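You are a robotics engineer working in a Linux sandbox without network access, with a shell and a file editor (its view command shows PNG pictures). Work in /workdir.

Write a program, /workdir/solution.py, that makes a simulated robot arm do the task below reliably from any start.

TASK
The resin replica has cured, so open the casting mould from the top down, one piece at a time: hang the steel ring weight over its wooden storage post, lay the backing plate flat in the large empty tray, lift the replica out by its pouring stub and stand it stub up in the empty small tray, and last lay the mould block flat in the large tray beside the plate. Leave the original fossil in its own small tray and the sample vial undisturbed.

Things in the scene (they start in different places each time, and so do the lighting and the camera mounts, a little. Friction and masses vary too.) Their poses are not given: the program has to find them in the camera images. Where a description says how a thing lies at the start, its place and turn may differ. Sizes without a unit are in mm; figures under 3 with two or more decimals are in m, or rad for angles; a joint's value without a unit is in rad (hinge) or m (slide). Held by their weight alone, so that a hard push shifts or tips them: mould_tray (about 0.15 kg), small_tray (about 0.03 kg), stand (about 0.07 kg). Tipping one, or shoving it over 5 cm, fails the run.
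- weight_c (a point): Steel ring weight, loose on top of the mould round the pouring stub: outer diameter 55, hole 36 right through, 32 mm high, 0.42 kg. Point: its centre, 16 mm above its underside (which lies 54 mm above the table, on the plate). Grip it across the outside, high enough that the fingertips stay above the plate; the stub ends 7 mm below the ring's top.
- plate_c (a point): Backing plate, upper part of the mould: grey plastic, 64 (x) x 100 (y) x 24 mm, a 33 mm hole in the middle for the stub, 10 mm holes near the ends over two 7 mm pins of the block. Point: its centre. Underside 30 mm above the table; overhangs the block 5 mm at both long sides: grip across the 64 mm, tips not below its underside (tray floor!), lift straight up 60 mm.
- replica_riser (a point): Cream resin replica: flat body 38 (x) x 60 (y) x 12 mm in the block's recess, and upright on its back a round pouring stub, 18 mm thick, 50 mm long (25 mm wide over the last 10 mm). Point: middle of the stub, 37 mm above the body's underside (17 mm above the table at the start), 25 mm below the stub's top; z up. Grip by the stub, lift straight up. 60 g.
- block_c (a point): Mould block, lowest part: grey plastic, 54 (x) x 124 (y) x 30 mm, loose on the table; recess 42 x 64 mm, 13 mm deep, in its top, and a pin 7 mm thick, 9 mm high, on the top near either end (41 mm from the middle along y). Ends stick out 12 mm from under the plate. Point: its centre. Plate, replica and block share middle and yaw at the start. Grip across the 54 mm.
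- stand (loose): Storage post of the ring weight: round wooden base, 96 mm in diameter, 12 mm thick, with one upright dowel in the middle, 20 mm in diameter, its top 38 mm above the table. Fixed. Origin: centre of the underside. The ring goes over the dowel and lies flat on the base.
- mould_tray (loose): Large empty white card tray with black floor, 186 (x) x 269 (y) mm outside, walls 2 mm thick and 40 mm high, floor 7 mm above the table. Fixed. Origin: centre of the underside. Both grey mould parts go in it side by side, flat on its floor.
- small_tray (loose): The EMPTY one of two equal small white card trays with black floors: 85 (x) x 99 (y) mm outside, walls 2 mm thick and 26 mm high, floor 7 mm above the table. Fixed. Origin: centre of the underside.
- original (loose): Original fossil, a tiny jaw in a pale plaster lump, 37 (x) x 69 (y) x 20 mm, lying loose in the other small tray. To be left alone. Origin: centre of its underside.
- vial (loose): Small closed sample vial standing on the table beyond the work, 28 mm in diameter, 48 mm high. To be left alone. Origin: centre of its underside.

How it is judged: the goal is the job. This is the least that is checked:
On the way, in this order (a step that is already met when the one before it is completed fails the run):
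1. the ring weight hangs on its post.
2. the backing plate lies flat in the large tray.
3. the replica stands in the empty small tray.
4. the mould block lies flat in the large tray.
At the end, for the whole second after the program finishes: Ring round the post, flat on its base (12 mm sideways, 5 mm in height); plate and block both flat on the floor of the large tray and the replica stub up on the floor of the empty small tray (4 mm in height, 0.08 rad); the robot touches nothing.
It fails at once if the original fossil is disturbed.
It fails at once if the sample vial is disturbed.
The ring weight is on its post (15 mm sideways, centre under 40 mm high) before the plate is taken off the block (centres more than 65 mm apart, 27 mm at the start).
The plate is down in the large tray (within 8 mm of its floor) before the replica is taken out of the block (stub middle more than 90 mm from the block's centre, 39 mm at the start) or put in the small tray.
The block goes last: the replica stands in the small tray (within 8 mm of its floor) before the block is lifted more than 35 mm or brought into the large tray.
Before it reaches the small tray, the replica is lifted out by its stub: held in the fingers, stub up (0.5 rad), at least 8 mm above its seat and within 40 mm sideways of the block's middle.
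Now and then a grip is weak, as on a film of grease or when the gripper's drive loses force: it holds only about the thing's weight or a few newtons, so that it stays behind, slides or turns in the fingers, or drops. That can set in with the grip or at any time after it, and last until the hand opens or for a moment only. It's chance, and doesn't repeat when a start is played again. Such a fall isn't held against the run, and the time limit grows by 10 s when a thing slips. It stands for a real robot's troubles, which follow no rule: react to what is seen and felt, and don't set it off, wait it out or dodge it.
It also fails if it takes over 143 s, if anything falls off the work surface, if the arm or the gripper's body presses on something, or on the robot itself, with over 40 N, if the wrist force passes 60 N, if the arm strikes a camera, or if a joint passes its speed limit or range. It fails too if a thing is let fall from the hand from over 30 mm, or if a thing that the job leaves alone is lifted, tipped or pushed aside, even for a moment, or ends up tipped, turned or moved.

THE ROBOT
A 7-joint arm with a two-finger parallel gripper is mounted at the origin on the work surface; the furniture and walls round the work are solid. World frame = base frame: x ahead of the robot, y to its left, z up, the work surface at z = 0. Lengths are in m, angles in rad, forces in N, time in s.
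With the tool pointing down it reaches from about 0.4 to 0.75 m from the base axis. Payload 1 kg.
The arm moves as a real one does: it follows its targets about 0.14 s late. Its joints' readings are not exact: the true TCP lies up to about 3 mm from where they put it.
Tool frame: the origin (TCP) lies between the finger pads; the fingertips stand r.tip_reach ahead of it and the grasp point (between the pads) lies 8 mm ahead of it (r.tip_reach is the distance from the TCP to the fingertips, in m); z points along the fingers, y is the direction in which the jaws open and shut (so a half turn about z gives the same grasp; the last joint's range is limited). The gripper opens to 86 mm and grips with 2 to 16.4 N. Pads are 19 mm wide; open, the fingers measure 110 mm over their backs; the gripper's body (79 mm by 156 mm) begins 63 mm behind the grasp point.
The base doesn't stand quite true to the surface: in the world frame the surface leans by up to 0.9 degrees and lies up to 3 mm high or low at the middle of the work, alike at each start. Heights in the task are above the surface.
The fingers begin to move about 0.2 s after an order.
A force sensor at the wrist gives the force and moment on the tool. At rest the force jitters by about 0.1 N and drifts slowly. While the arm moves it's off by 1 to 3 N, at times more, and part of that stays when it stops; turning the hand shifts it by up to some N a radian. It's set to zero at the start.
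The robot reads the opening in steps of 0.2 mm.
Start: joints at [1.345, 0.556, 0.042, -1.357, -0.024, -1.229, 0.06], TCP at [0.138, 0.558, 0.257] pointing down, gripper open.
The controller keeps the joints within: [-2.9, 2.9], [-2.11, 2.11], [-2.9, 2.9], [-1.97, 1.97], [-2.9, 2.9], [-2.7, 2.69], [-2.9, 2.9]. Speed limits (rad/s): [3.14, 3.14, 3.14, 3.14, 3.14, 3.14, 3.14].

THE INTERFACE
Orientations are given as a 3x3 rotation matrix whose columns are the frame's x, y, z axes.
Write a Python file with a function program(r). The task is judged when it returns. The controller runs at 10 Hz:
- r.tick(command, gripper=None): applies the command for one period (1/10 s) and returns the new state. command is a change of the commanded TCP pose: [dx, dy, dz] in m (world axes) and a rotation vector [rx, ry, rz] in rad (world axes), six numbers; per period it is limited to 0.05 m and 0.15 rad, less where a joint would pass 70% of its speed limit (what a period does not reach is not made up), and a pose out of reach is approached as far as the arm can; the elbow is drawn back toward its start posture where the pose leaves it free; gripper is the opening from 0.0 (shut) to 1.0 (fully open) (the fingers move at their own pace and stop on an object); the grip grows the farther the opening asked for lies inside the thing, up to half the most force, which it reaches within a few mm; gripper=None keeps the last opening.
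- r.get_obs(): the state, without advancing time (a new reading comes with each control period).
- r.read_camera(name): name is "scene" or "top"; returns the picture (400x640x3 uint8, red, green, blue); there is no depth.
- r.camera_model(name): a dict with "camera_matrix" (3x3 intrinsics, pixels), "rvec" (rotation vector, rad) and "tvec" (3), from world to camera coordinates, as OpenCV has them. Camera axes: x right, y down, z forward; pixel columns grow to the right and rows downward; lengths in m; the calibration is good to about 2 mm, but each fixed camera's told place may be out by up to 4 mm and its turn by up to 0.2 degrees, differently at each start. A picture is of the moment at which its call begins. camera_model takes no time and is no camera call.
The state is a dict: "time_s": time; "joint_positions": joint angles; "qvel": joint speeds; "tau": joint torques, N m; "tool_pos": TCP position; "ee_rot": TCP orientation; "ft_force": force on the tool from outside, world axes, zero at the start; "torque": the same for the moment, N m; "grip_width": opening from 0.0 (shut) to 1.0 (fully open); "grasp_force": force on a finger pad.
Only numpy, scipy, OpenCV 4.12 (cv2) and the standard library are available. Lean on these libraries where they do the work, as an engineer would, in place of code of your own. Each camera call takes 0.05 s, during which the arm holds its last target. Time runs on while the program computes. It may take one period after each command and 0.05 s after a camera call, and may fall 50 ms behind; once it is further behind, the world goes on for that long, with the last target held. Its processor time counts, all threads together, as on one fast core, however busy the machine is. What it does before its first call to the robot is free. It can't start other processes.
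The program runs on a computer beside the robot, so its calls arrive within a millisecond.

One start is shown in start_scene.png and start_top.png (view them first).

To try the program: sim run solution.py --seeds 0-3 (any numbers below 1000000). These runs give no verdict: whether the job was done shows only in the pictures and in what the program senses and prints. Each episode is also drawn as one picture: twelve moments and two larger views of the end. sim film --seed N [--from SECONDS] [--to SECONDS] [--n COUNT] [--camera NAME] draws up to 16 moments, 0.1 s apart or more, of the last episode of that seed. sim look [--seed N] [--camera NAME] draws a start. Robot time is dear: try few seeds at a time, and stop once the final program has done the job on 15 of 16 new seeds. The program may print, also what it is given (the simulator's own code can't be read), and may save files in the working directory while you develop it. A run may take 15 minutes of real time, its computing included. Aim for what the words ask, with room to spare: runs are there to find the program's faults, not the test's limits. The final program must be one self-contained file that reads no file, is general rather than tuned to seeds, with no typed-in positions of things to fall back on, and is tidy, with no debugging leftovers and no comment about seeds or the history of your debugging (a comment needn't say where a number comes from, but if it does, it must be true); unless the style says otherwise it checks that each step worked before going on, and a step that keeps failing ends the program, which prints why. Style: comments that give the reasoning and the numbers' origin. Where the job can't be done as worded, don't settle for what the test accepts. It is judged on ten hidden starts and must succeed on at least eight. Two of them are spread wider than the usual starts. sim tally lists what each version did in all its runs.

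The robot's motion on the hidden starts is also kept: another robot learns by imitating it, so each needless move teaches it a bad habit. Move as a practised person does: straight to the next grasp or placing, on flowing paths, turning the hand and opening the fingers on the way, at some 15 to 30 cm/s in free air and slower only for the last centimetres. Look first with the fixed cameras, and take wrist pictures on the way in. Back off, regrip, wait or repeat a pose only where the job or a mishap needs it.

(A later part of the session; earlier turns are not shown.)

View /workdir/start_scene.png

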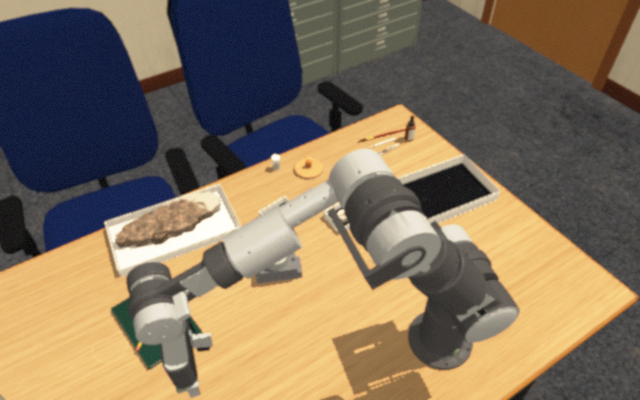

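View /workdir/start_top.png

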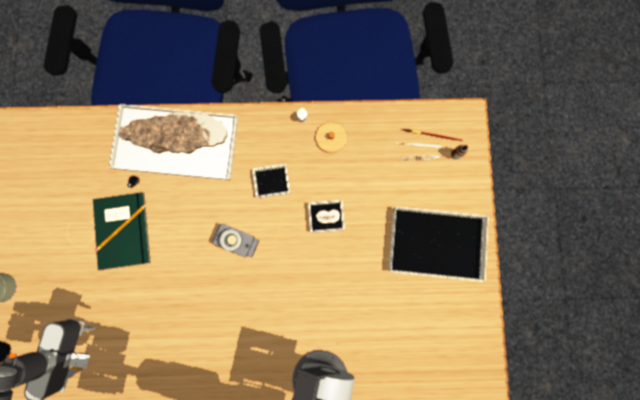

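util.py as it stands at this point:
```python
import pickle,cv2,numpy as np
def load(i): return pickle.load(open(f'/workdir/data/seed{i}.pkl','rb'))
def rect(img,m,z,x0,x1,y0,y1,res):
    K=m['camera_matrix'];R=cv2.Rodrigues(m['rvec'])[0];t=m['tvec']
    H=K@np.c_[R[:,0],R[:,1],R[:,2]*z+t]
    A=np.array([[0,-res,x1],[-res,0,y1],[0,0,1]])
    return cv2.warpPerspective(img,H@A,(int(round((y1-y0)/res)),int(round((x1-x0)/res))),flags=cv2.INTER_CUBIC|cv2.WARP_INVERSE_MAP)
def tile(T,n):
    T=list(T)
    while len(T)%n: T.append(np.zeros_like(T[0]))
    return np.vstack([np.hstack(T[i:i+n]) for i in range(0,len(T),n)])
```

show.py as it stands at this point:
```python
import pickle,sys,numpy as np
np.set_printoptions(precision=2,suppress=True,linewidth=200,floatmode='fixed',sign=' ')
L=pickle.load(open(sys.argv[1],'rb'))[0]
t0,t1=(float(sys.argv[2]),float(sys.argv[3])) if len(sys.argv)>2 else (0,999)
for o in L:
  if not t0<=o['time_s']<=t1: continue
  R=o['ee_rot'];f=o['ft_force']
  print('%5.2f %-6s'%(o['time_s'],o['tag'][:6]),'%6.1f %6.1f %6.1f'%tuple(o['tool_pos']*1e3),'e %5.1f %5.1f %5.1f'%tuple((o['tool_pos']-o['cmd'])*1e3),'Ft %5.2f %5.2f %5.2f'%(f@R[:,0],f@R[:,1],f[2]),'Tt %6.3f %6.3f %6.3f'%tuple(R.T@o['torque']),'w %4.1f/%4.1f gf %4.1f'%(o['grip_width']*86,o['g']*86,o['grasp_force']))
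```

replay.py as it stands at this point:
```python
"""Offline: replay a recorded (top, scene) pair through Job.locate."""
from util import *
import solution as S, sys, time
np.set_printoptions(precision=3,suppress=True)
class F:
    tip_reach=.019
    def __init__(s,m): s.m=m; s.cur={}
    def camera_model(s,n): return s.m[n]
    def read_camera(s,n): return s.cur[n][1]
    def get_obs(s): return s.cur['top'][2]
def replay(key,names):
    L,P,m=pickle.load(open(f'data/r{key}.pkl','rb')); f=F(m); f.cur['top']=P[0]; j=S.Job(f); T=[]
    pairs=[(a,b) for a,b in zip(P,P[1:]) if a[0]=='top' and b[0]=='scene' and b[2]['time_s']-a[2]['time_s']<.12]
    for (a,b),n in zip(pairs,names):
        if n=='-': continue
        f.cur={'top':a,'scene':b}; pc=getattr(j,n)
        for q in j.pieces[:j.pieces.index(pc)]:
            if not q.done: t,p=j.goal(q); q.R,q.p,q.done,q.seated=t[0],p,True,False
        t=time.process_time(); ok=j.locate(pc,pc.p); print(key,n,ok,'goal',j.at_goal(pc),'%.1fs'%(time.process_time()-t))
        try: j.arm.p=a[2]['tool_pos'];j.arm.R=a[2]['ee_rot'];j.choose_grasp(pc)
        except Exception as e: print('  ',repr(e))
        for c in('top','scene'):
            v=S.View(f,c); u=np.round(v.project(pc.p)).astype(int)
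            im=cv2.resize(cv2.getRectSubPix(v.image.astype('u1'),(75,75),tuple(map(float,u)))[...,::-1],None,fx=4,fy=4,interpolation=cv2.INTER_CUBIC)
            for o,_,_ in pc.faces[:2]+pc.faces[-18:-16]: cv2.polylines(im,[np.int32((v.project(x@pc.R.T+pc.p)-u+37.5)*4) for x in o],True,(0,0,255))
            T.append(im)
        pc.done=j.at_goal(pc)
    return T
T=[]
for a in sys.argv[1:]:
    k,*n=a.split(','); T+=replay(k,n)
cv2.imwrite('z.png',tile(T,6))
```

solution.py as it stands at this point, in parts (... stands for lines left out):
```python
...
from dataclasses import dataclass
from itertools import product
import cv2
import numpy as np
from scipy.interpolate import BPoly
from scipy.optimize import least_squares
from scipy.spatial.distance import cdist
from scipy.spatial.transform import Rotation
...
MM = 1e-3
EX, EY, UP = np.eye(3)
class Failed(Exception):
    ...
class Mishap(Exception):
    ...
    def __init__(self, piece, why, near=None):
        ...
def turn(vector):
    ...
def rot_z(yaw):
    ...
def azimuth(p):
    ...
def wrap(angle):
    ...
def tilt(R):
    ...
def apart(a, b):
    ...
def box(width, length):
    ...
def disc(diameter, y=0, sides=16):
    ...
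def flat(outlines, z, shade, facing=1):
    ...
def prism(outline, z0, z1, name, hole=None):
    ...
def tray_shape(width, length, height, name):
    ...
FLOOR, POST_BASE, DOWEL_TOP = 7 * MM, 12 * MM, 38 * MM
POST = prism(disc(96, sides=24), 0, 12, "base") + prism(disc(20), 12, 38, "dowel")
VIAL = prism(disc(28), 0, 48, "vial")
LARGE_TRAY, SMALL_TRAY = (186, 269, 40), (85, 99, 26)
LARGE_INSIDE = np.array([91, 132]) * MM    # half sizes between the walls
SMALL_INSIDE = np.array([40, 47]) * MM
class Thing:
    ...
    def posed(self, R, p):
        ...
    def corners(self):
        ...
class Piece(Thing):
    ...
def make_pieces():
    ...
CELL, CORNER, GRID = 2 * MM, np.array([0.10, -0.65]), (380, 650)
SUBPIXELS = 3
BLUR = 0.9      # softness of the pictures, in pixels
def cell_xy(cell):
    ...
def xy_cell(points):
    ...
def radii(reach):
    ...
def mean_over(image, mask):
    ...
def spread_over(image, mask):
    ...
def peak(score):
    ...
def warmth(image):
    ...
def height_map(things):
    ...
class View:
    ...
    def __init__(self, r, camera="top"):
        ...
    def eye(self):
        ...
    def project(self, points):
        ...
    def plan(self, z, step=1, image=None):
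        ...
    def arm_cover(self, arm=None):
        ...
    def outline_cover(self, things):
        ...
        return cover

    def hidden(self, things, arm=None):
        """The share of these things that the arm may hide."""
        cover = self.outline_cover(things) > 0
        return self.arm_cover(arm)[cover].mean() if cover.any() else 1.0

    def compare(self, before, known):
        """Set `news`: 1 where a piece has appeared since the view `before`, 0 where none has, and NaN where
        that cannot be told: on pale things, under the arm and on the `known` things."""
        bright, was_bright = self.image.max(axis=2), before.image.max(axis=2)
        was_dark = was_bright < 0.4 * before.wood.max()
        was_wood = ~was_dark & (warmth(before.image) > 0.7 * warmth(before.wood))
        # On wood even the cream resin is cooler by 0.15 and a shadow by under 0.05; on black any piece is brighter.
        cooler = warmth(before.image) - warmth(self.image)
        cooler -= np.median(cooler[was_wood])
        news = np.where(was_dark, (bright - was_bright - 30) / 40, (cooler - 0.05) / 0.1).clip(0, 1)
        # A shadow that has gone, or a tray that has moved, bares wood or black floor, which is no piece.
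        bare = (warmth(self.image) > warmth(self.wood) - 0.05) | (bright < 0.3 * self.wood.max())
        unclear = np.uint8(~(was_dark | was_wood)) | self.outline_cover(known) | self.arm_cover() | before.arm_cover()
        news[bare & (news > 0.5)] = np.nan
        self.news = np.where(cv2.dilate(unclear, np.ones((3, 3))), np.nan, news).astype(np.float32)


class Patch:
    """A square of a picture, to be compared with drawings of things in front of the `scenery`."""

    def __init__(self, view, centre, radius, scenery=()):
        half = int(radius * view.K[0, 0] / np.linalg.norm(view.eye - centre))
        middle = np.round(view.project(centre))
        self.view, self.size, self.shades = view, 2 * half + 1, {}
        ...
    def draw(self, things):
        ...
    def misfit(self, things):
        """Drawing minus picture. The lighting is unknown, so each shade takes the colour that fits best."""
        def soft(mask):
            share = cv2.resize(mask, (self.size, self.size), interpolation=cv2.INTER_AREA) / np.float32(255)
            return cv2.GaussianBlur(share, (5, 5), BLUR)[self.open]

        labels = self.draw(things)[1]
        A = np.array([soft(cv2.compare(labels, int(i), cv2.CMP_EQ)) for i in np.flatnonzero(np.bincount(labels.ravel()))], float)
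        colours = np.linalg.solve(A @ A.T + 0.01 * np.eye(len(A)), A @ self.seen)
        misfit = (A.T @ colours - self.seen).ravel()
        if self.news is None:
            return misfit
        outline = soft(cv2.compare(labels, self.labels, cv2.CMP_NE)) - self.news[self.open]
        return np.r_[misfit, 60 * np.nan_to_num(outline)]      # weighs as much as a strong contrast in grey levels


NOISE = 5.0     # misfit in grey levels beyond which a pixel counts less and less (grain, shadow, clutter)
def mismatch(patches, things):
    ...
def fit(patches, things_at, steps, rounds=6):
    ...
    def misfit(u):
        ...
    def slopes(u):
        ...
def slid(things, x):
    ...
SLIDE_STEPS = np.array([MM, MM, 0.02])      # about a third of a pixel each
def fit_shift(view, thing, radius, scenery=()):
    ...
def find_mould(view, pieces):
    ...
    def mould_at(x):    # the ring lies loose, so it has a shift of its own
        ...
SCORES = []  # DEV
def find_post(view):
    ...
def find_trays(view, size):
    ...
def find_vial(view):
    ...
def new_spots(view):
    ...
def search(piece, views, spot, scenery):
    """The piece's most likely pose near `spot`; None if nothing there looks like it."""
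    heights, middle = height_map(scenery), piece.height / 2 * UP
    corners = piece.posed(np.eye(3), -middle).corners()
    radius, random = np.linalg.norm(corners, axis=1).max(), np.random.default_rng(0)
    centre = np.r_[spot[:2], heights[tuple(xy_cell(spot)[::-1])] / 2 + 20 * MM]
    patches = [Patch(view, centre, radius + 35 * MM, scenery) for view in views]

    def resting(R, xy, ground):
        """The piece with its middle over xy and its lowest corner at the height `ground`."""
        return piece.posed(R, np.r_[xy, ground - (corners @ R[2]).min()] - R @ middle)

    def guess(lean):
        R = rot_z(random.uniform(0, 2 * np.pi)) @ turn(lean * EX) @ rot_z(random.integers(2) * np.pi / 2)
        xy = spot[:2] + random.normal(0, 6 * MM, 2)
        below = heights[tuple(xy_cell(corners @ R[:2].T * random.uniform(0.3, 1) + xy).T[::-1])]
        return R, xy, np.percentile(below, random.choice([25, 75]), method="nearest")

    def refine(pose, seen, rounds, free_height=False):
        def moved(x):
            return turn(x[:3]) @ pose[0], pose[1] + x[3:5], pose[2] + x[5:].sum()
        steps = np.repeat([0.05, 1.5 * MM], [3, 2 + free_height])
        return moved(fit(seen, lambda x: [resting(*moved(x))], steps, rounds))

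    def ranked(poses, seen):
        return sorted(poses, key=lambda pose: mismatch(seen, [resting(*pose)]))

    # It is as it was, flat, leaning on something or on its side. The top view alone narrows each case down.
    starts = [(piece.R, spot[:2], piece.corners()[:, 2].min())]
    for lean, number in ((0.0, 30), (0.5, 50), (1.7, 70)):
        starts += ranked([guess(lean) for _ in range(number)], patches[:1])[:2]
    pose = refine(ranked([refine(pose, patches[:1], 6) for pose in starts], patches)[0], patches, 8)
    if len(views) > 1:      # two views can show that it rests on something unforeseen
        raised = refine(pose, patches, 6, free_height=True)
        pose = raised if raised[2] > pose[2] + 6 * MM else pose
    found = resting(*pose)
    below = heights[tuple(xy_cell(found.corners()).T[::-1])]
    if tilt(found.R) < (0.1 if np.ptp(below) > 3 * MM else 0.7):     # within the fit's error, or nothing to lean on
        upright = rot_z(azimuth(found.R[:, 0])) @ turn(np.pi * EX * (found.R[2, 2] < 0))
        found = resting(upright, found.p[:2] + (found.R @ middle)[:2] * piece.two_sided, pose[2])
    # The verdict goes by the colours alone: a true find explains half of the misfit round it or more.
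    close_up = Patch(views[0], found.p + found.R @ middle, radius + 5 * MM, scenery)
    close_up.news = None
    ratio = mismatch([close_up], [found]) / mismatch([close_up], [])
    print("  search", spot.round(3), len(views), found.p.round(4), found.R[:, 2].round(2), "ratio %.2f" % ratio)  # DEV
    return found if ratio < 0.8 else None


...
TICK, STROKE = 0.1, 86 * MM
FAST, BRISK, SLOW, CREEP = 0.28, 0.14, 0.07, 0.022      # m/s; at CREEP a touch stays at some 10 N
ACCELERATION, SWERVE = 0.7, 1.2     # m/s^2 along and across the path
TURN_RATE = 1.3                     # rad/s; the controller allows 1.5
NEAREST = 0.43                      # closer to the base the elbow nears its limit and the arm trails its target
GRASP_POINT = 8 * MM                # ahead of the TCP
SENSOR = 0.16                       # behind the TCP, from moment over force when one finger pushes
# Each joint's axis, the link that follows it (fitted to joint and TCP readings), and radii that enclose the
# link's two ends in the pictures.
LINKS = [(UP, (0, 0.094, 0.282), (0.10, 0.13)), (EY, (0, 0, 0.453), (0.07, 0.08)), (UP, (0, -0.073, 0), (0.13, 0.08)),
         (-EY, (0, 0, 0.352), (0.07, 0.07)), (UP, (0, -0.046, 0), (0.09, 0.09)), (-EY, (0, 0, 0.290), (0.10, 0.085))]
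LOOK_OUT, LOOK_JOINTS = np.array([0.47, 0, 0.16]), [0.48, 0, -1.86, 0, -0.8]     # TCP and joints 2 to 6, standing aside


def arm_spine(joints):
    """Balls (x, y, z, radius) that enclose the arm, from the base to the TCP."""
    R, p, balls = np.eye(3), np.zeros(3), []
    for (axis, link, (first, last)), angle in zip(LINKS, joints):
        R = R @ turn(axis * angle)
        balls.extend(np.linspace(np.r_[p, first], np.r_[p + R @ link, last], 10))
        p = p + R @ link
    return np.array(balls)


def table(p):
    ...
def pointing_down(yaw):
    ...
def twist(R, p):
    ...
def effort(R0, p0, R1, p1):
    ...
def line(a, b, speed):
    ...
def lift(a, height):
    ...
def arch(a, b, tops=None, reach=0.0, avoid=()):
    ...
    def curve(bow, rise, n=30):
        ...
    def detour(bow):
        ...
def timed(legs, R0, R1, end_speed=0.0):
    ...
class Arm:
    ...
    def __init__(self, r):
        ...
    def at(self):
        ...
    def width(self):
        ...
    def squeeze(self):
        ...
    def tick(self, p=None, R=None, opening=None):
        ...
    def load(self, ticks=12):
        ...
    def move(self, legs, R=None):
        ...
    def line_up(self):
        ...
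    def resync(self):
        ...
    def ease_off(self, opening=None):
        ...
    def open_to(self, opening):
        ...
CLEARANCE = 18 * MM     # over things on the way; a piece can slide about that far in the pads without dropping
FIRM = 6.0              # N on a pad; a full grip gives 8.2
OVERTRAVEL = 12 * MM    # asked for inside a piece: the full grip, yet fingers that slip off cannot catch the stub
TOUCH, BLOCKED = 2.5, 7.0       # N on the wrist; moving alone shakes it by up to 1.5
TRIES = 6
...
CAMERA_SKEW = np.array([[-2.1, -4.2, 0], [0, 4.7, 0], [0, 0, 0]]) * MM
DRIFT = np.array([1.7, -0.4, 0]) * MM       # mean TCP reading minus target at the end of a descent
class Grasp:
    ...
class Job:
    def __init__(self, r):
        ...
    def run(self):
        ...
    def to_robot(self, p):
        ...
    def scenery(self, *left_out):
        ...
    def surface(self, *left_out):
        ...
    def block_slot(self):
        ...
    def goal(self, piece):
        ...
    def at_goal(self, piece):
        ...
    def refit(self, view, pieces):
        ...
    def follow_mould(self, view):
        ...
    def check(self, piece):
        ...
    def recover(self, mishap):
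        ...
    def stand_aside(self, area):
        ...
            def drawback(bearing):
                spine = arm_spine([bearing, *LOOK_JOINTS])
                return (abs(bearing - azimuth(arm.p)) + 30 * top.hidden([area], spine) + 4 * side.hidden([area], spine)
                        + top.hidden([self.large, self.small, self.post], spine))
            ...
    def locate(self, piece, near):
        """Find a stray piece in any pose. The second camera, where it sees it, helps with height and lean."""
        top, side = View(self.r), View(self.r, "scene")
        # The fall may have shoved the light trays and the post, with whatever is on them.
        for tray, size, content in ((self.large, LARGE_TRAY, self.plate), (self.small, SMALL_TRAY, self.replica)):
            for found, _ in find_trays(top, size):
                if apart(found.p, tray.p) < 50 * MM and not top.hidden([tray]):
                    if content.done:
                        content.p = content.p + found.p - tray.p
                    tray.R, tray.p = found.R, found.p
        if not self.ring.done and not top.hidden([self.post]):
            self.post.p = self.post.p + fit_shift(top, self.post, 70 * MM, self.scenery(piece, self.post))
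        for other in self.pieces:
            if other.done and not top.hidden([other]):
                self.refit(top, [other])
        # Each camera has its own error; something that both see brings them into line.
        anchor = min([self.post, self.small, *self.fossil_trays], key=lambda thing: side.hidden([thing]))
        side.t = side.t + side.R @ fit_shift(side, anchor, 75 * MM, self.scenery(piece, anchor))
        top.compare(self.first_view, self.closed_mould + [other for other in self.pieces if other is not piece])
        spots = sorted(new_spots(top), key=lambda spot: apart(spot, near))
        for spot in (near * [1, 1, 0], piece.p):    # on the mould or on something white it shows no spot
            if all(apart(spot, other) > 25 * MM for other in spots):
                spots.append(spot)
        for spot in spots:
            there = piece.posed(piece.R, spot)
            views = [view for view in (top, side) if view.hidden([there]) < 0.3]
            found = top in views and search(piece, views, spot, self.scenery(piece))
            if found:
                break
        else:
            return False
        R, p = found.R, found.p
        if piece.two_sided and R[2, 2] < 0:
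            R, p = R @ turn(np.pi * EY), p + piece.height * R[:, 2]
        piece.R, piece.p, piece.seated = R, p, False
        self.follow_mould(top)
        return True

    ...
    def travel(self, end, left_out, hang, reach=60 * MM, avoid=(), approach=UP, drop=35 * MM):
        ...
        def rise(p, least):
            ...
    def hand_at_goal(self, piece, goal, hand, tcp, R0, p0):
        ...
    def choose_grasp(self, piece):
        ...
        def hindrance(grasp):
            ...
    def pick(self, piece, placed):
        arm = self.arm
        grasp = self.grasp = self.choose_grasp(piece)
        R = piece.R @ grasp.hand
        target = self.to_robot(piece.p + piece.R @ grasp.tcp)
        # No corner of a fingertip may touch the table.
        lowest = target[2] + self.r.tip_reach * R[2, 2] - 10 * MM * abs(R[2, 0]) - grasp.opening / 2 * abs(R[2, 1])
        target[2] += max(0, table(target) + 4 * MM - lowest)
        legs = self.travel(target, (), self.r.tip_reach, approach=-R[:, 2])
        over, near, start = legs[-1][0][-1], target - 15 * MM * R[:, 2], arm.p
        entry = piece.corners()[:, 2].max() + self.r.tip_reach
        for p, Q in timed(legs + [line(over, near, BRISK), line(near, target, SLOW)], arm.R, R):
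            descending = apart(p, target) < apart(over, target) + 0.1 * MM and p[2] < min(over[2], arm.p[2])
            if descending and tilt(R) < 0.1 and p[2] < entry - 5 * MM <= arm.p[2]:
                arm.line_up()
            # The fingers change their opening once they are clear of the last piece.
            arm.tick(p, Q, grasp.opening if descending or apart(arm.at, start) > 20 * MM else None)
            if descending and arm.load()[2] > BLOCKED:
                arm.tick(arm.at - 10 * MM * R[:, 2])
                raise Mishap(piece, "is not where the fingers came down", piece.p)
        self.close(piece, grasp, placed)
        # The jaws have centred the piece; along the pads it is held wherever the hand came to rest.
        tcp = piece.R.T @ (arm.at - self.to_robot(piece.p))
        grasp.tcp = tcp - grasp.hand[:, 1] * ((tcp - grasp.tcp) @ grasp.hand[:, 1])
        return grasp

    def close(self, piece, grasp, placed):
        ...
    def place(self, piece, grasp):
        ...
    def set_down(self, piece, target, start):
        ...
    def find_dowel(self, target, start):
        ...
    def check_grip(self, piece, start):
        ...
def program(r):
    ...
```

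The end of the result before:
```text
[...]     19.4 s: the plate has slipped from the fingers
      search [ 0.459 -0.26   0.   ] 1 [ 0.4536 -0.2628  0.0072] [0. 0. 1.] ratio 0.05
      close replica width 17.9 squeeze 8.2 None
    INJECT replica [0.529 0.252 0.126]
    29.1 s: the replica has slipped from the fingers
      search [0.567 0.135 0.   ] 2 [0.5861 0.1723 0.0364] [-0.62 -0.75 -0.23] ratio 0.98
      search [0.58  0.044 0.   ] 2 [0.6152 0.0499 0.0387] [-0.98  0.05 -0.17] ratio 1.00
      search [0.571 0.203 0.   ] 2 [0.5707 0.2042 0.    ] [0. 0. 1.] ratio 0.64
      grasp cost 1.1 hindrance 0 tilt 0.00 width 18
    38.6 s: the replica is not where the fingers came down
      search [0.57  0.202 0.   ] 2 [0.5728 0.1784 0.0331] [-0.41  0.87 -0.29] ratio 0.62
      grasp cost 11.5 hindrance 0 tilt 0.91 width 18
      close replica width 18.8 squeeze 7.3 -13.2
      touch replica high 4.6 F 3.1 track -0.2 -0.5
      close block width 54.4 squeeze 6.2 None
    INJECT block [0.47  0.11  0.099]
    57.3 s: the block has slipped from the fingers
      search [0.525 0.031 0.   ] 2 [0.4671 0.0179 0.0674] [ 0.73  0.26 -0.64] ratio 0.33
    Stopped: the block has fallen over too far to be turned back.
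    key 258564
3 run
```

```bash
cd /workdir; cp data/r208948.pkl data/r6.pkl; cp data/r34332.pkl data/r7.pkl; cp data/r258564.pkl data/r8.pkl; cat > news.py <<'E'
from util import *
import solution as S,sys
T=[]
for a in sys.argv[1:]:
  k,*idx=map(int,a.split(','))
  L,P,m=pickle.load(open(f'data/r{k}.pkl','rb'))
  class F:
    tip_reach=.019
    def camera_model(s,n): return m[n]
    def read_camera(s,n): return p[1]
    def get_obs(s): return p[2]
  p=P[0];j=S.Job(F())
  prs=[(a,b) for a,b in zip(P,P[1:]) if a[0]=='top' and b[0]=='scene' and b[2]['time_s']-a[2]['time_s']<.12]
  for i in idx:
    p,b=prs[i];v=S.View(F());v.compare(j.first_view,j.closed_mould)
    n=cv2.cvtColor((np.nan_to_num(v.news)*255).astype('u1'),cv2.COLOR_GRAY2BGR);n[np.isnan(v.news)]=(120,0,0)
    sl=np.s_[80:380,90:540]
    T+=[P[0][1][sl][...,::-1],p[1][sl][...,::-1],n[sl],b[1][60:360,130:580,::-1]]
cv2.imwrite('z.png',tile(T,4))
E
python3 news.py 7,0 6,2,4 8,2,4; python3 show.py data/r7.pkl 4.2 6.4;  python3 show.py data/r8.pkl 37.9 38.9
```

View /workdir/z.png

```text
 4.22 pick    502.3 -262.9  117.2 e   3.6  -2.1  20.4 Ft  0.52  0.01 -0.20 Tt -0.038  0.043  0.010 w 82.9/83.0 gf  0.0
 4.33 pick    502.1 -260.8  103.0 e   3.5   0.0  13.9 Ft  0.04  0.08 -0.76 Tt  0.013  0.006  0.004 w 82.9/83.0 gf  0.0
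 4.42 pick    500.5 -260.8   92.3 e   1.9   0.0  10.1 Ft -0.18 -0.01 -0.48 Tt  0.004 -0.016  0.010 w 82.9/83.0 gf  0.0
 4.53 pick    500.6 -261.0   85.2 e   2.0  -0.2   6.4 Ft  0.66  0.02  0.38 Tt -0.008 -0.005 -0.005 w 82.9/83.0 gf  0.0
 4.62 close   500.1 -260.8   80.5 e   1.4   0.0   1.7 Ft -0.16  0.01 -0.44 Tt  0.001 -0.008 -0.007 w 82.9/79.0 gf  0.0
 4.72 close   500.0 -261.2   79.4 e   1.4  -0.3   0.6 Ft -0.34 -0.75  0.01 Tt  0.004 -0.019  0.022 w 82.9/75.0 gf  0.0
 4.83 close   499.8 -261.2   78.2 e   1.1  -0.3  -0.6 Ft -0.09 -0.66 -0.64 Tt  0.007  0.001  0.024 w 79.6/71.0 gf  0.0
 4.92 close   499.3 -261.0   77.3 e   0.7  -0.2  -1.5 Ft  0.01 -0.28 -0.41 Tt -0.003  0.008  0.012 w 75.6/67.0 gf  0.0
 5.03 close   498.9 -260.9   76.4 e   0.3  -0.1  -2.4 Ft  0.18 -0.04 -0.37 Tt -0.000  0.000  0.003 w 71.7/63.0 gf  0.0
 5.12 close   498.7 -260.7   76.1 e   0.0   0.1  -2.7 Ft  0.07 -0.36 -0.50 Tt  0.006  0.003  0.008 w 67.7/59.0 gf  0.0
 5.22 close   499.2 -261.5   77.3 e   0.6  -0.7  -1.5 Ft  0.46  0.73 -0.77 Tt -0.091  0.003 -0.000 w 63.7/55.0 gf  0.3
 5.33 close   499.5 -261.7   78.1 e  -0.2   4.4  -0.7 Ft -0.45  0.27 -0.53 Tt -0.038 -0.042  0.010 w 59.7/51.0 gf  0.2
 5.42 close   499.6 -263.3   78.0 e  -0.0   2.8  -0.8 Ft  0.82 -1.45  0.39 Tt  0.111  0.142 -0.005 w 56.0/47.0 gf  8.2
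 5.53 place   498.8 -265.1   78.0 e  -2.1   1.6  -3.9 Ft  0.22 -1.06  0.78 Tt  0.041  0.054  0.003 w 56.0/43.0 gf  8.2
 5.62 place   498.5 -265.2   78.8 e  -4.2   2.5 -11.5 Ft -0.07 -0.54 -4.72 Tt  0.012 -0.030  0.012 w 56.0/43.0 gf  8.2
 5.72 place   500.4 -266.4   86.0 e  -1.8   1.1 -17.4 Ft -0.89  0.15 -4.66 Tt -0.012  0.002  0.004 w 56.0/43.0 gf  8.2
 5.83 place   502.4 -267.5   99.4 e   1.9  -1.0 -17.6 Ft  0.47  0.75 -3.78 Tt -0.010  0.021  0.002 w 56.0/43.0 gf  8.2
 5.92 place   501.8 -267.2  113.8 e   1.7  -2.5 -15.6 Ft -0.24 -0.24 -3.30 Tt  0.041 -0.095  0.039 w 55.1/43.0 gf  7.8
 6.03 place   501.4 -266.3  126.9 e  -2.5 -12.2  -9.6 Ft -0.01 -0.48  0.09 Tt  0.011 -0.025  0.004 w 48.0/43.0 gf  0.0
 6.12 check_  503.5 -262.3  136.4 e  -0.5  -8.2  -0.1 Ft -0.58 -0.08 -0.13 Tt -0.015 -0.035  0.022 w 43.6/43.0 gf  0.0
 6.22 open_t  506.4 -255.1  137.5 e   2.5  -1.0   1.0 Ft  0.70 -1.17 -0.32 Tt  0.059  0.039  0.006 w 43.1/83.0 gf  0.0
 6.33 open_t  505.7 -256.4  137.4 e   1.7  -2.3   1.0 Ft -0.37  0.35 -0.16 Tt -0.027 -0.023  0.010 w 42.9/83.0 gf  0.0
37.98 pick    564.5  190.4  113.4 e  -7.3 -17.3  10.7 Ft -1.46 -0.21  0.68 Tt  0.023 -0.034  0.003 w 46.0/46.0 gf  0.0
38.08 pick    569.2  202.2  105.1 e  -2.9  -6.1  15.4 Ft -1.00  0.17  1.25 Tt  0.018 -0.034  0.006 w 46.0/46.0 gf  0.0
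38.17 line_u  570.3  205.5   93.9 e  -1.7  -2.7   4.1 Ft -0.76  1.06 -0.31 Tt -0.039 -0.018  0.011 w 46.0/46.0 gf  0.0
38.27 pick    571.9  208.8   89.5 e  -0.2   0.6  13.8 Ft -2.10  1.08  0.65 Tt -0.057 -0.072  0.009 w 46.0/46.0 gf  0.0
38.38 pick    576.1  210.9   82.5 e   4.0   2.7  19.8 Ft -1.46  0.50  1.46 Tt  0.004 -0.015  0.008 w 46.0/46.0 gf  0.0
38.48 pick    575.9  210.2   76.4 e   3.8   1.9  21.7 Ft -7.88  2.40 32.10 Tt -1.128 -1.476  0.188 w 46.0/46.0 gf 15.5
38.58 pick    576.3  210.4   75.9 e   0.4   0.2 -10.6 Ft -11.24  4.11 46.91 Tt -1.892 -2.233  0.267 w 46.0/46.0 gf 23.2
38.67 open_t  575.9  210.4   76.8 e  -0.0   0.3  -9.6 Ft -2.34  0.57  5.66 Tt -0.136 -0.250  0.027 w 46.0/46.0 gf  2.7
38.77 open_t  573.9  209.0   78.5 e  -2.0  -1.2  -7.9 Ft -1.60  1.10  0.25 Tt -0.077 -0.054  0.006 w 46.0/46.0 gf  0.0
```

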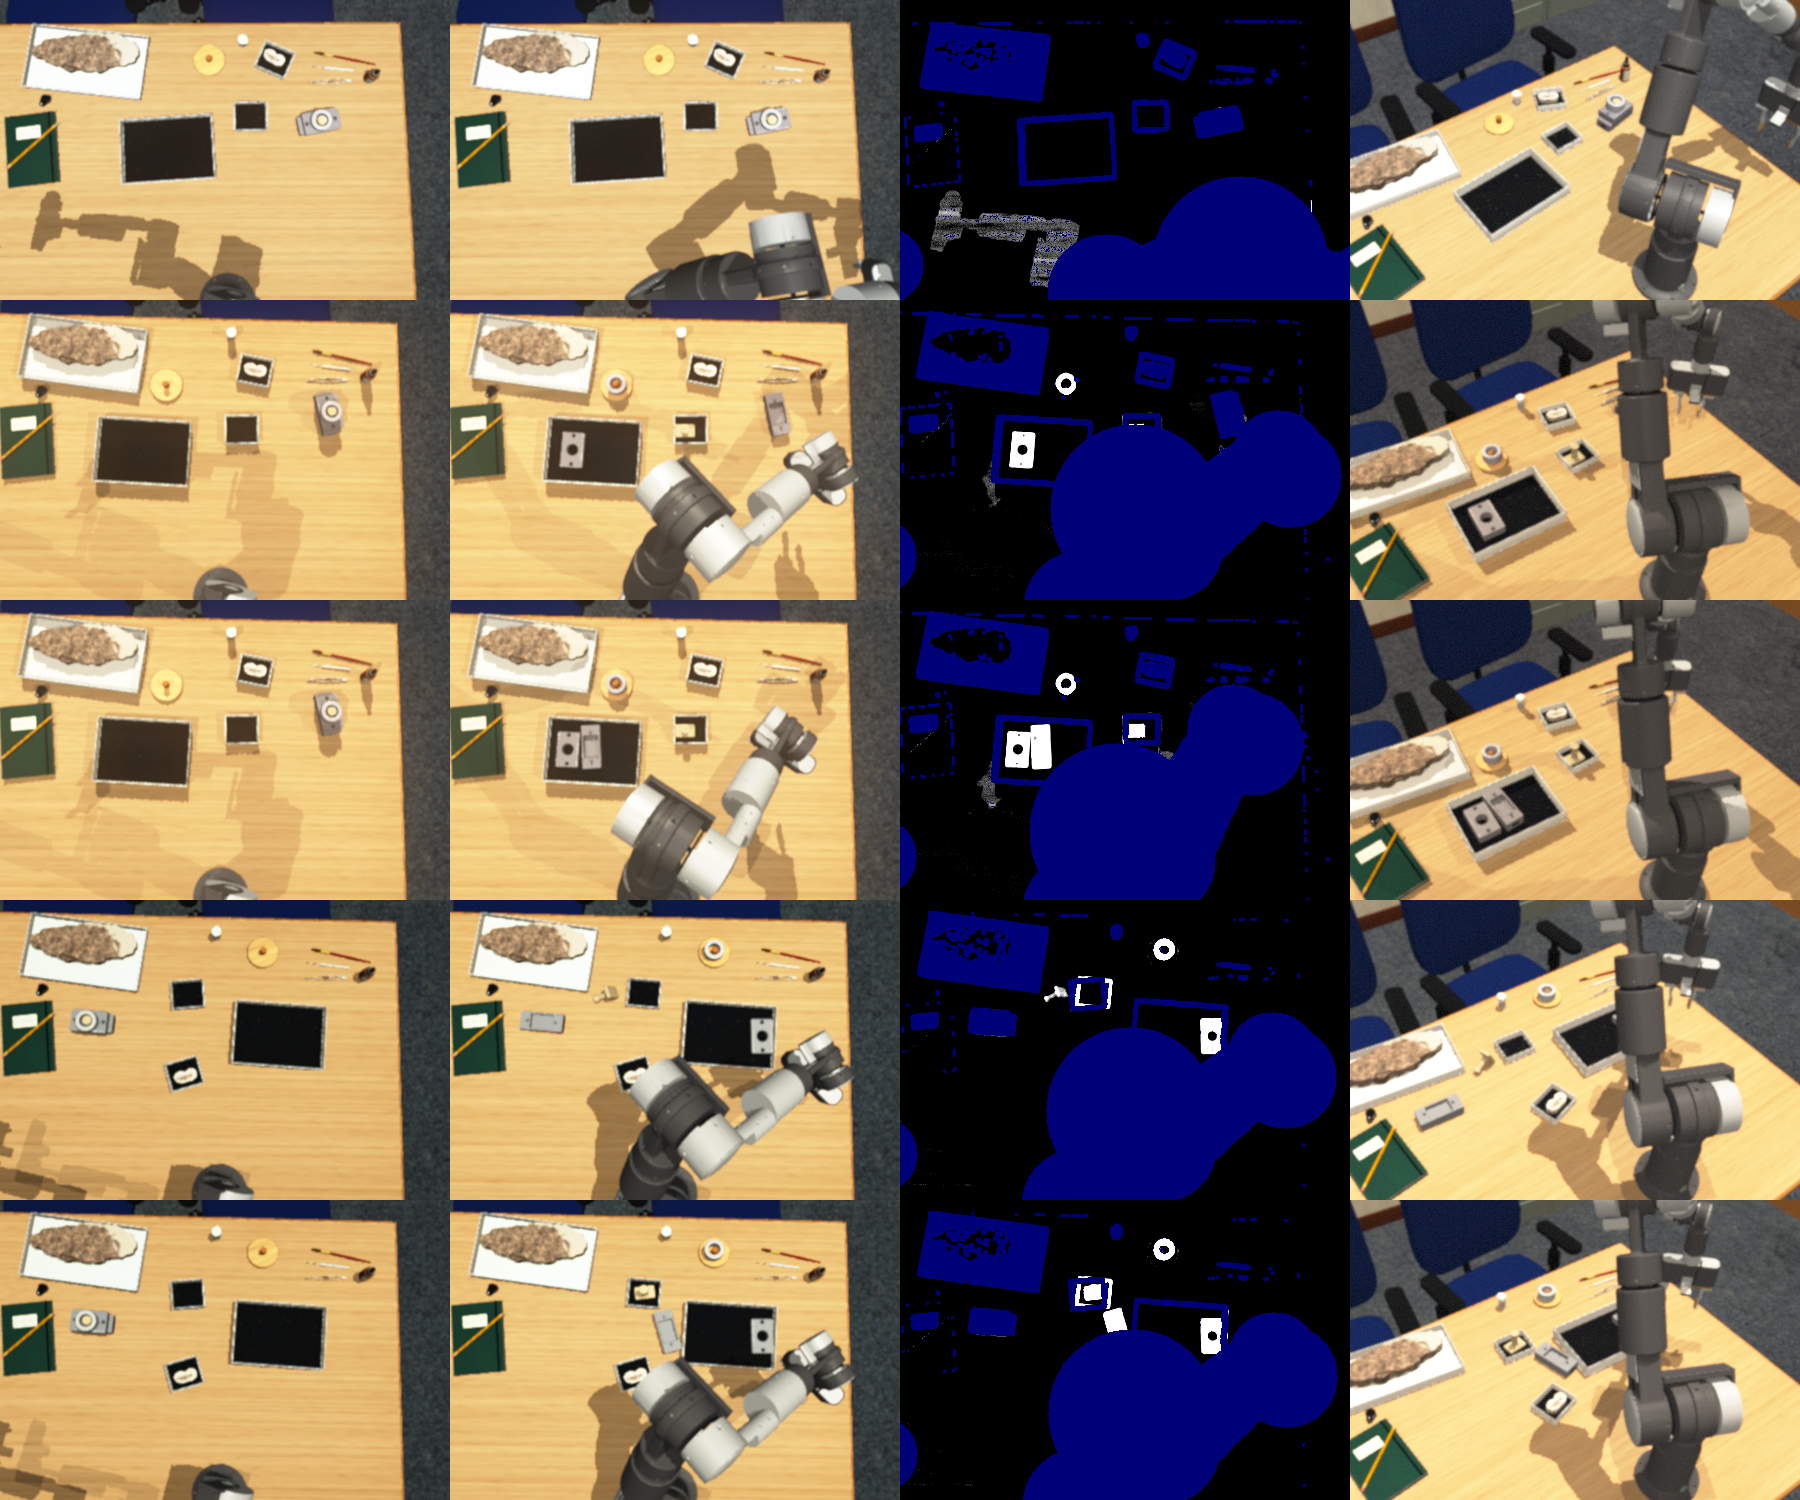

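```bash
cd /workdir; python3 - <<'E'
exec(open('ed.py').read())
between("    def compare(self","class Patch:",'''    def compare(self, before, known, trays):
        """Set `news`: 1 where a piece has appeared since the view `before`, 0 where none has, and NaN where
        that cannot be told: on pale things, under the arm, on the `known` things and on the trays' walls."""
        bright, was_bright = self.image.max(axis=2), before.image.max(axis=2)
        was_dark = was_bright < 0.4 * before.wood.max()
        was_wood = ~was_dark & (warmth(before.image) > 0.7 * warmth(before.wood))
        # On black any piece is brighter. On wood even the cream resin is cooler by 0.15 or so; wood from
        # which a shadow has gone is a little cooler too, but much brighter.
        cooler = warmth(before.image) - warmth(self.image) - 0.3 * np.log((bright + 8) / (was_bright + 8)).clip(0)
        cooler -= np.median(cooler[was_wood])
        news = np.where(was_dark, (bright - was_bright - 30) / 40, (cooler - 0.05) / 0.1).clip(0, 1)
        bare = (warmth(self.image) > warmth(self.wood) - 0.05) | (bright < 0.3 * self.wood.max())
        news[bare & (news > 0.5)] = np.nan      # wood or floor where a tray has moved
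        unclear = np.uint8(~(was_dark | was_wood)) | self.outline_cover(known) | self.arm_cover() | before.arm_cover()
        for tray in trays:
            edges = [outline @ tray.R.T + tray.p for face in tray.faces for outline in face[0]]
            cv2.polylines(unclear, [np.int32(self.project(edge) + 0.5) for edge in edges], True, 1, 2)
        self.news = np.where(cv2.dilate(unclear, np.ones((3, 3))), np.nan, news).astype(np.float32)


''')
rep("if other is not piece])\n        spots","if other is not piece],\n                    [self.large, self.small])\n        spots")
between("        spots = sorted(new_spots","            there = piece",'''        # The nearest spot first. On the mould a piece shows no spot, so the place it came from counts as one.
        spots = new_spots(top)
        spots += [spot for spot in (piece.p, near) if apart(spot, near) < 0.12 and all(apart(spot, s) > 40 * MM for s in spots)][:1]
        for spot in sorted(spots, key=lambda spot: apart(spot, near) + 0.2 * (spot is near or spot is piece.p)):
''')
between("    # The verdict goes by","    print(\"  search",'''    # A true find lies on the news, where there is any, and accounts for a good part of the colours round it.
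    news = views[0].news[views[0].outline_cover([found]) > 0]
    close_up = Patch(views[0], found.p + found.R @ middle, radius + 5 * MM, scenery)
    close_up.news = None
    ratio, stale = mismatch([close_up], [found]) / mismatch([close_up], []), np.mean(news < 0.3)
''')
rep('"ratio %.2f" % ratio)  # DEV','"ratio %.2f stale %.2f" % (ratio, stale))  # DEV')
rep("return found if ratio < 0.8 else None","return found if ratio < 0.85 and stale < 0.55 else None")
between("# Each joint's axis","LOOK_OUT,",'''# Each joint's axis, the link that follows it (fitted to joint and TCP readings), a radius that encloses the
# link in the pictures, and how many lengths its housing reaches back past the joint.
LINKS = [(UP, (0, 0.094, 0.282), 0.12, 0), (EY, (0, 0, 0.453), 0.075, 0), (UP, (0, -0.073, 0), 0.09, 1),
         (-EY, (0, 0, 0.352), 0.07, 0), (UP, (0, -0.046, 0), 0.08, 0), (-EY, (0, 0, 0.290), 0.09, 0)]
''')
rep('''    for (axis, link, (first, last)), angle''','''    for (axis, link, radius, back), angle''')
rep("np.linspace(np.r_[p, first], np.r_[p + R @ link, last], 10)","np.linspace(np.r_[p - back * R @ link, radius], np.r_[p + R @ link, radius], 10)")
rep('''                spine = arm_spine([bearing, *LOOK_JOINTS])
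''','''                # The elbow swings some 0.3 rad to either side on the way.
                spine = np.vstack([arm_spine([bearing + swing, *LOOK_JOINTS]) for swing in (-0.3, 0, 0.3)])
''')
rep("line(over, near, BRISK), line(near, target, SLOW)], arm.R, R):","line(over, near, speed), line(near, target, SLOW)], arm.R, R):")
rep('''        entry = piece.corners()''','''        speed = SLOW if piece.mishaps else BRISK    # after a mishap a finger may well land on the piece
        entry = piece.corners()''')
rep("random.normal(0, 6 * MM, 2)","random.normal(0, random.choice([2, 7]) * MM, 2)")
rep("60 * np.nan_to_num(outline)]      # weighs as much as a strong contrast in grey levels","120 * np.nan_to_num(outline)]     # free of shadows, so it outweighs the colours")
save()
E
sed -i 's/ok=j.locate(pc,pc.p)/ok=j.locate(pc,[o for o in L if o["time_s"]<a[2]["time_s"] and o["tag"] in ("place","set_down","close","myplace","move")  and o["grasp_force"]>1][-1]["tool_pos"])/' replay.py
export OPENBLAS_NUM_THREADS=1; (python3 replay.py 1,ring,plate 2,ring,plate,replica,block 3,ring  4,replica,replica,replica > o0.txt & python3 replay.py 6,ring,plate,replica,replica,block > o1.txt; wait; python3 replay.py  5,replica,replica 217821,ring 7,ring 8,ring,plate,replica,replica,block > o2.txt); grep -hv refit o0.txt o1.txt o2.txt
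python3 - <<'E'
import pickle,glob,collections
for k in (149741,11316,21972,157333,215997,158818,88541,121310,122458,158354):
    L=pickle.load(open(f'/workdir/data/r{k}.pkl','rb'))[0];print(k,[(round(o['time_s'],1)) for o in L if o['tag']=='line_up'])
E
```

View /workdir/z.png

```text
  search [0.464 0.23  0.   ] 2 [0.461 0.227 0.   ] [0. 0. 1.] ratio 0.18 stale 0.22
1 ring True goal False 1.4s
  grasp cost 0.7 hindrance 0 tilt 0.00 width 55
  search [ 0.453 -0.186  0.   ] 2 [ 0.45  -0.193  0.   ] [0. 0. 1.] ratio 0.13 stale 0.12
1 plate True goal False 3.5s
  grasp cost 6.5 hindrance 0 tilt 0.00 width 17
  search [0.635 0.011 0.   ] 2 [0.634 0.01  0.003] [-0.11 -0.03  0.99] ratio 0.23 stale 0.24
2 ring True goal False 1.7s
  grasp cost 1.2 hindrance 0 tilt 0.11 width 55
  search [0.376 0.272 0.   ] 2 [0.373 0.27  0.007] [0. 0. 1.] ratio 0.05 stale 0.07
2 plate True goal True 2.2s
  grasp cost 1.2 hindrance 0 tilt 0.00 width 64
  search [ 0.454 -0.041  0.   ] 2 [ 0.456 -0.038  0.007] [0. 0. 1.] ratio 0.57 stale 0.02
2 replica True goal False 1.8s
  grasp cost 1.0 hindrance 0 tilt 0.00 width 18
  search [0.353 0.391 0.   ] 2 [0.355 0.389 0.014] [-0.07  0.22  0.97] ratio 0.07 stale 0.02
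2 block True goal False 2.6s
  grasp cost 6.8 hindrance 0 tilt 0.23 width 6
  search [ 0.601 -0.307  0.   ] 2 [ 0.606 -0.292  0.028] [-0.42 -0.91 -0.04] ratio 0.36 stale 0.05
3 ring True goal False 0.8s
  grasp cost 6.5 hindrance 0 tilt 0.88 width 55
  search [ 0.469 -0.078  0.   ] 2 [ 0.443 -0.072  0.017] [0. 0. 1.] ratio 0.77 stale 0.00
4 replica True goal False 2.0s
  grasp cost 2.3 hindrance 0 tilt 0.00 width 18
  search [ 0.461 -0.06   0.   ] 1 [ 0.46 -0.06  0.  ] [0. 0. 1.] ratio 0.67 stale 0.06
4 replica True goal False 1.2s
  grasp cost 1.0 hindrance 0 tilt 0.00 width 18
  search [0.56  0.079 0.   ] 2 [0.558 0.078 0.   ] [0. 0. 1.] ratio 0.48 stale 0.06
4 replica True goal True 1.5s
  grasp cost 0.5 hindrance 0 tilt 0.00 width 18
  search [0.432 0.042 0.   ] 2 [0.429 0.04  0.   ] [0. 0. 1.] ratio 0.37 stale 0.25
6 ring True goal False 1.6s
  grasp cost 0.8 hindrance 0 tilt 0.00 width 55
  search [0.434 0.238 0.   ] 2 [0.427 0.233 0.007] [0. 0. 1.] ratio 0.04 stale 0.12
6 plate True goal False 1.8s
  grasp cost 0.9 hindrance 0 tilt 0.00 width 64
  search [ 0.477 -0.046  0.   ] 2 [ 0.465 -0.03   0.007] [0. 0. 1.] ratio 0.21 stale 0.00
6 replica True goal True 2.2s
  grasp cost 0.4 hindrance 0 tilt 0.00 width 18
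  search [ 0.468 -0.037  0.   ] 2 [ 0.465 -0.031  0.007] [0. 0. 1.] ratio 0.33 stale 0.02
6 replica True goal True 2.1s
  grasp cost 1.0 hindrance 0 tilt 0.00 width 18
  search [0.438 0.238 0.   ] 2 [0.414 0.241 0.019] [ 0.18 -0.01  0.98] ratio 0.43 stale 0.03
6 block True goal False 3.5s
  grasp cost 6.0 hindrance 0 tilt 0.18 width 6
  search [ 0.479 -0.219  0.   ] 2 [ 0.458 -0.239  0.032] [ 0.55  0.83 -0.11] ratio 0.67 stale 0.59
  search [ 0.488 -0.131  0.017] 2 [ 0.474 -0.157  0.038] [ 0.4   0.91 -0.09] ratio 0.81 stale 0.00
5 replica True goal False 3.5s
   Failed('the replica lies where the hand cannot take it')
  search [ 0.477 -0.22   0.   ] 2 [ 0.459 -0.24   0.033] [ 0.5   0.85 -0.15] ratio 0.68 stale 0.50
5 replica True goal False 2.7s
   Failed('the replica lies where the hand cannot take it')
  search [0.461 0.409 0.054] 2 [0.463 0.412 0.054] [0. 0. 1.] ratio 0.43 stale 0.00
217821 ring True goal False 2.1s
  grasp cost 0.4 hindrance 0 tilt 0.00 width 55
  search [ 0.499 -0.261  0.054] 2 [ 0.501 -0.259  0.054] [0. 0. 1.] ratio 0.41 stale 0.00
7 ring True goal False 1.6s
  grasp cost 0.7 hindrance 0 tilt 0.00 width 55
  search [ 0.716 -0.118  0.   ] 2 [ 0.708 -0.118  0.012] [0. 0. 1.] ratio 0.27 stale 0.15
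8 ring True goal True 1.5s
  grasp cost 0.4 hindrance 0 tilt 0.00 width 55
  search [ 0.458 -0.257  0.   ] 1 [ 0.454 -0.263  0.007] [0. 0. 1.] ratio 0.05 stale 0.11
8 plate True goal True 2.2s
  grasp cost 6.3 hindrance 0 tilt 0.00 width 17
  search [0.571 0.202 0.   ] 2 [0.576 0.177 0.034] [-0.46  0.87 -0.15] ratio 0.68 stale 0.45
8 replica True goal False 2.5s
  grasp cost 7.6 hindrance 0 tilt 0.93 width 18
  search [0.57  0.201 0.   ] 2 [0.574 0.178 0.034] [-0.39  0.87 -0.3 ] ratio 0.62 stale 0.44
8 replica True goal False 2.1s
  grasp cost 11.7 hindrance 0 tilt 0.93 width 18
  search [0.503 0.024 0.   ] 2 [0.475 0.022 0.   ] [0. 0. 1.] ratio 0.50 stale 0.06
8 block True goal False 4.3s
  grasp cost 1.5 hindrance 0 tilt 0.00 width 54
149741 [12.3, 12.4, 27.1, 30.9, 31.0]
11316 [35.2, 35.3]
21972 [15.8, 23.9, 32.4, 32.5, 32.5]
157333 [23.1]
215997 [26.0]
158818 [4.0, 22.4, 22.6, 25.9]
88541 [18.4, 22.4, 22.5, 26.2, 26.3]
121310 [24.4, 24.5]
122458 [17.8, 26.0, 34.5, 34.6]
158354 [9.1]
```

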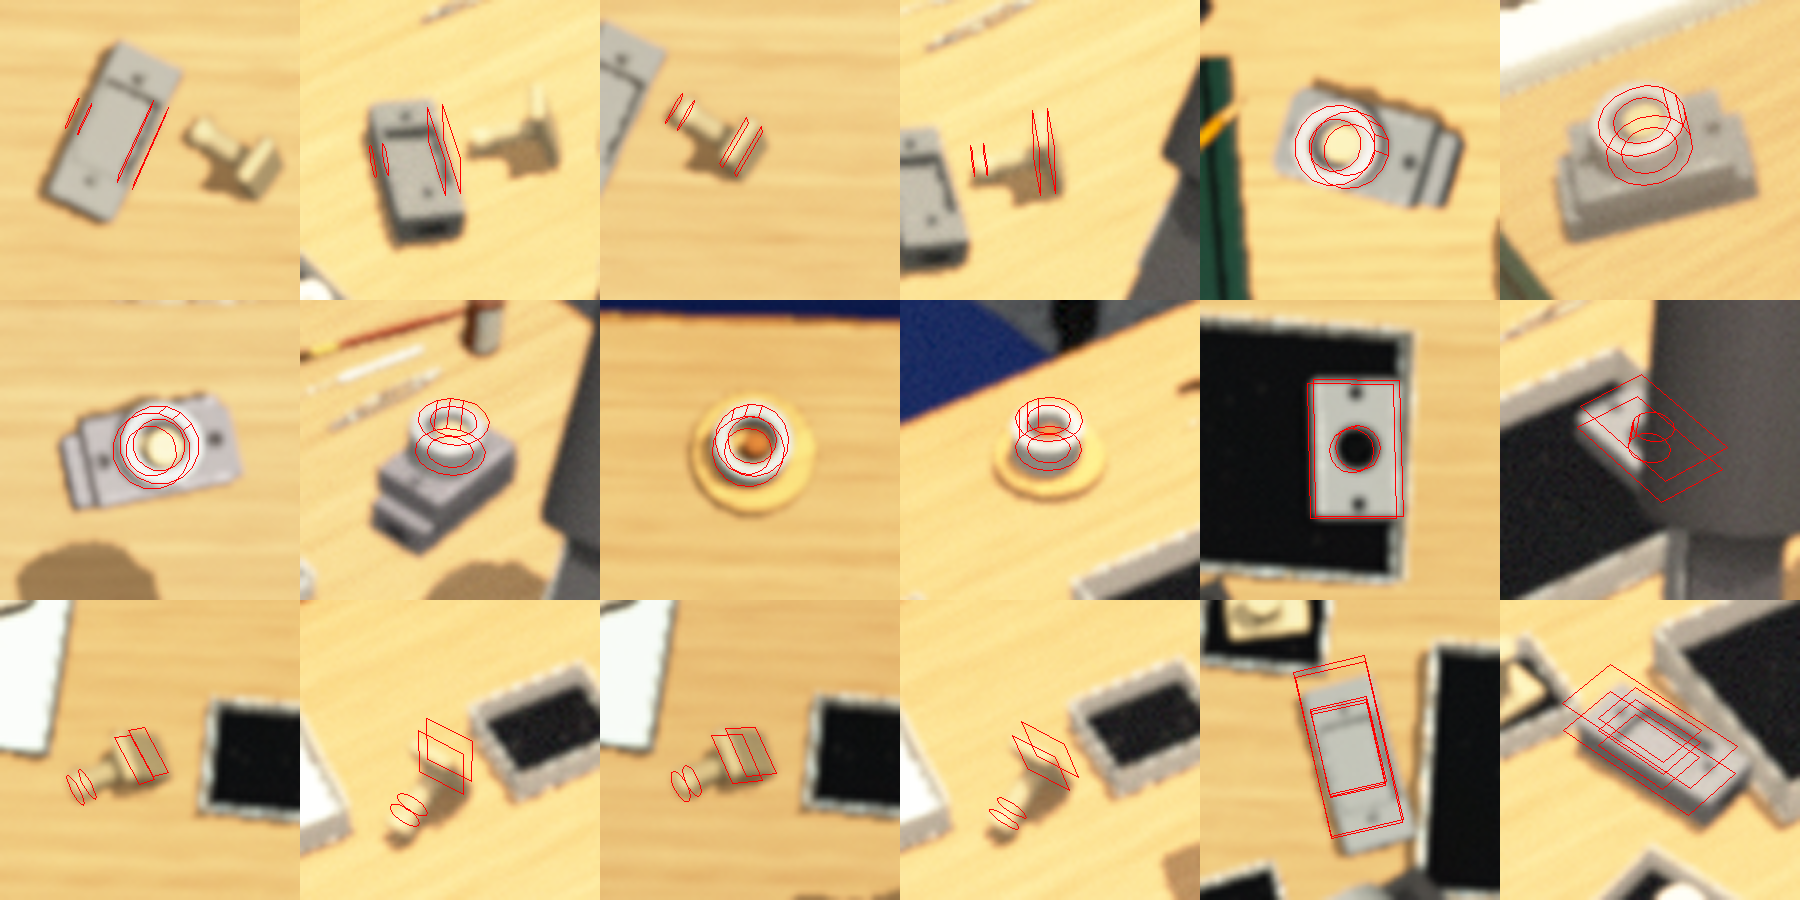

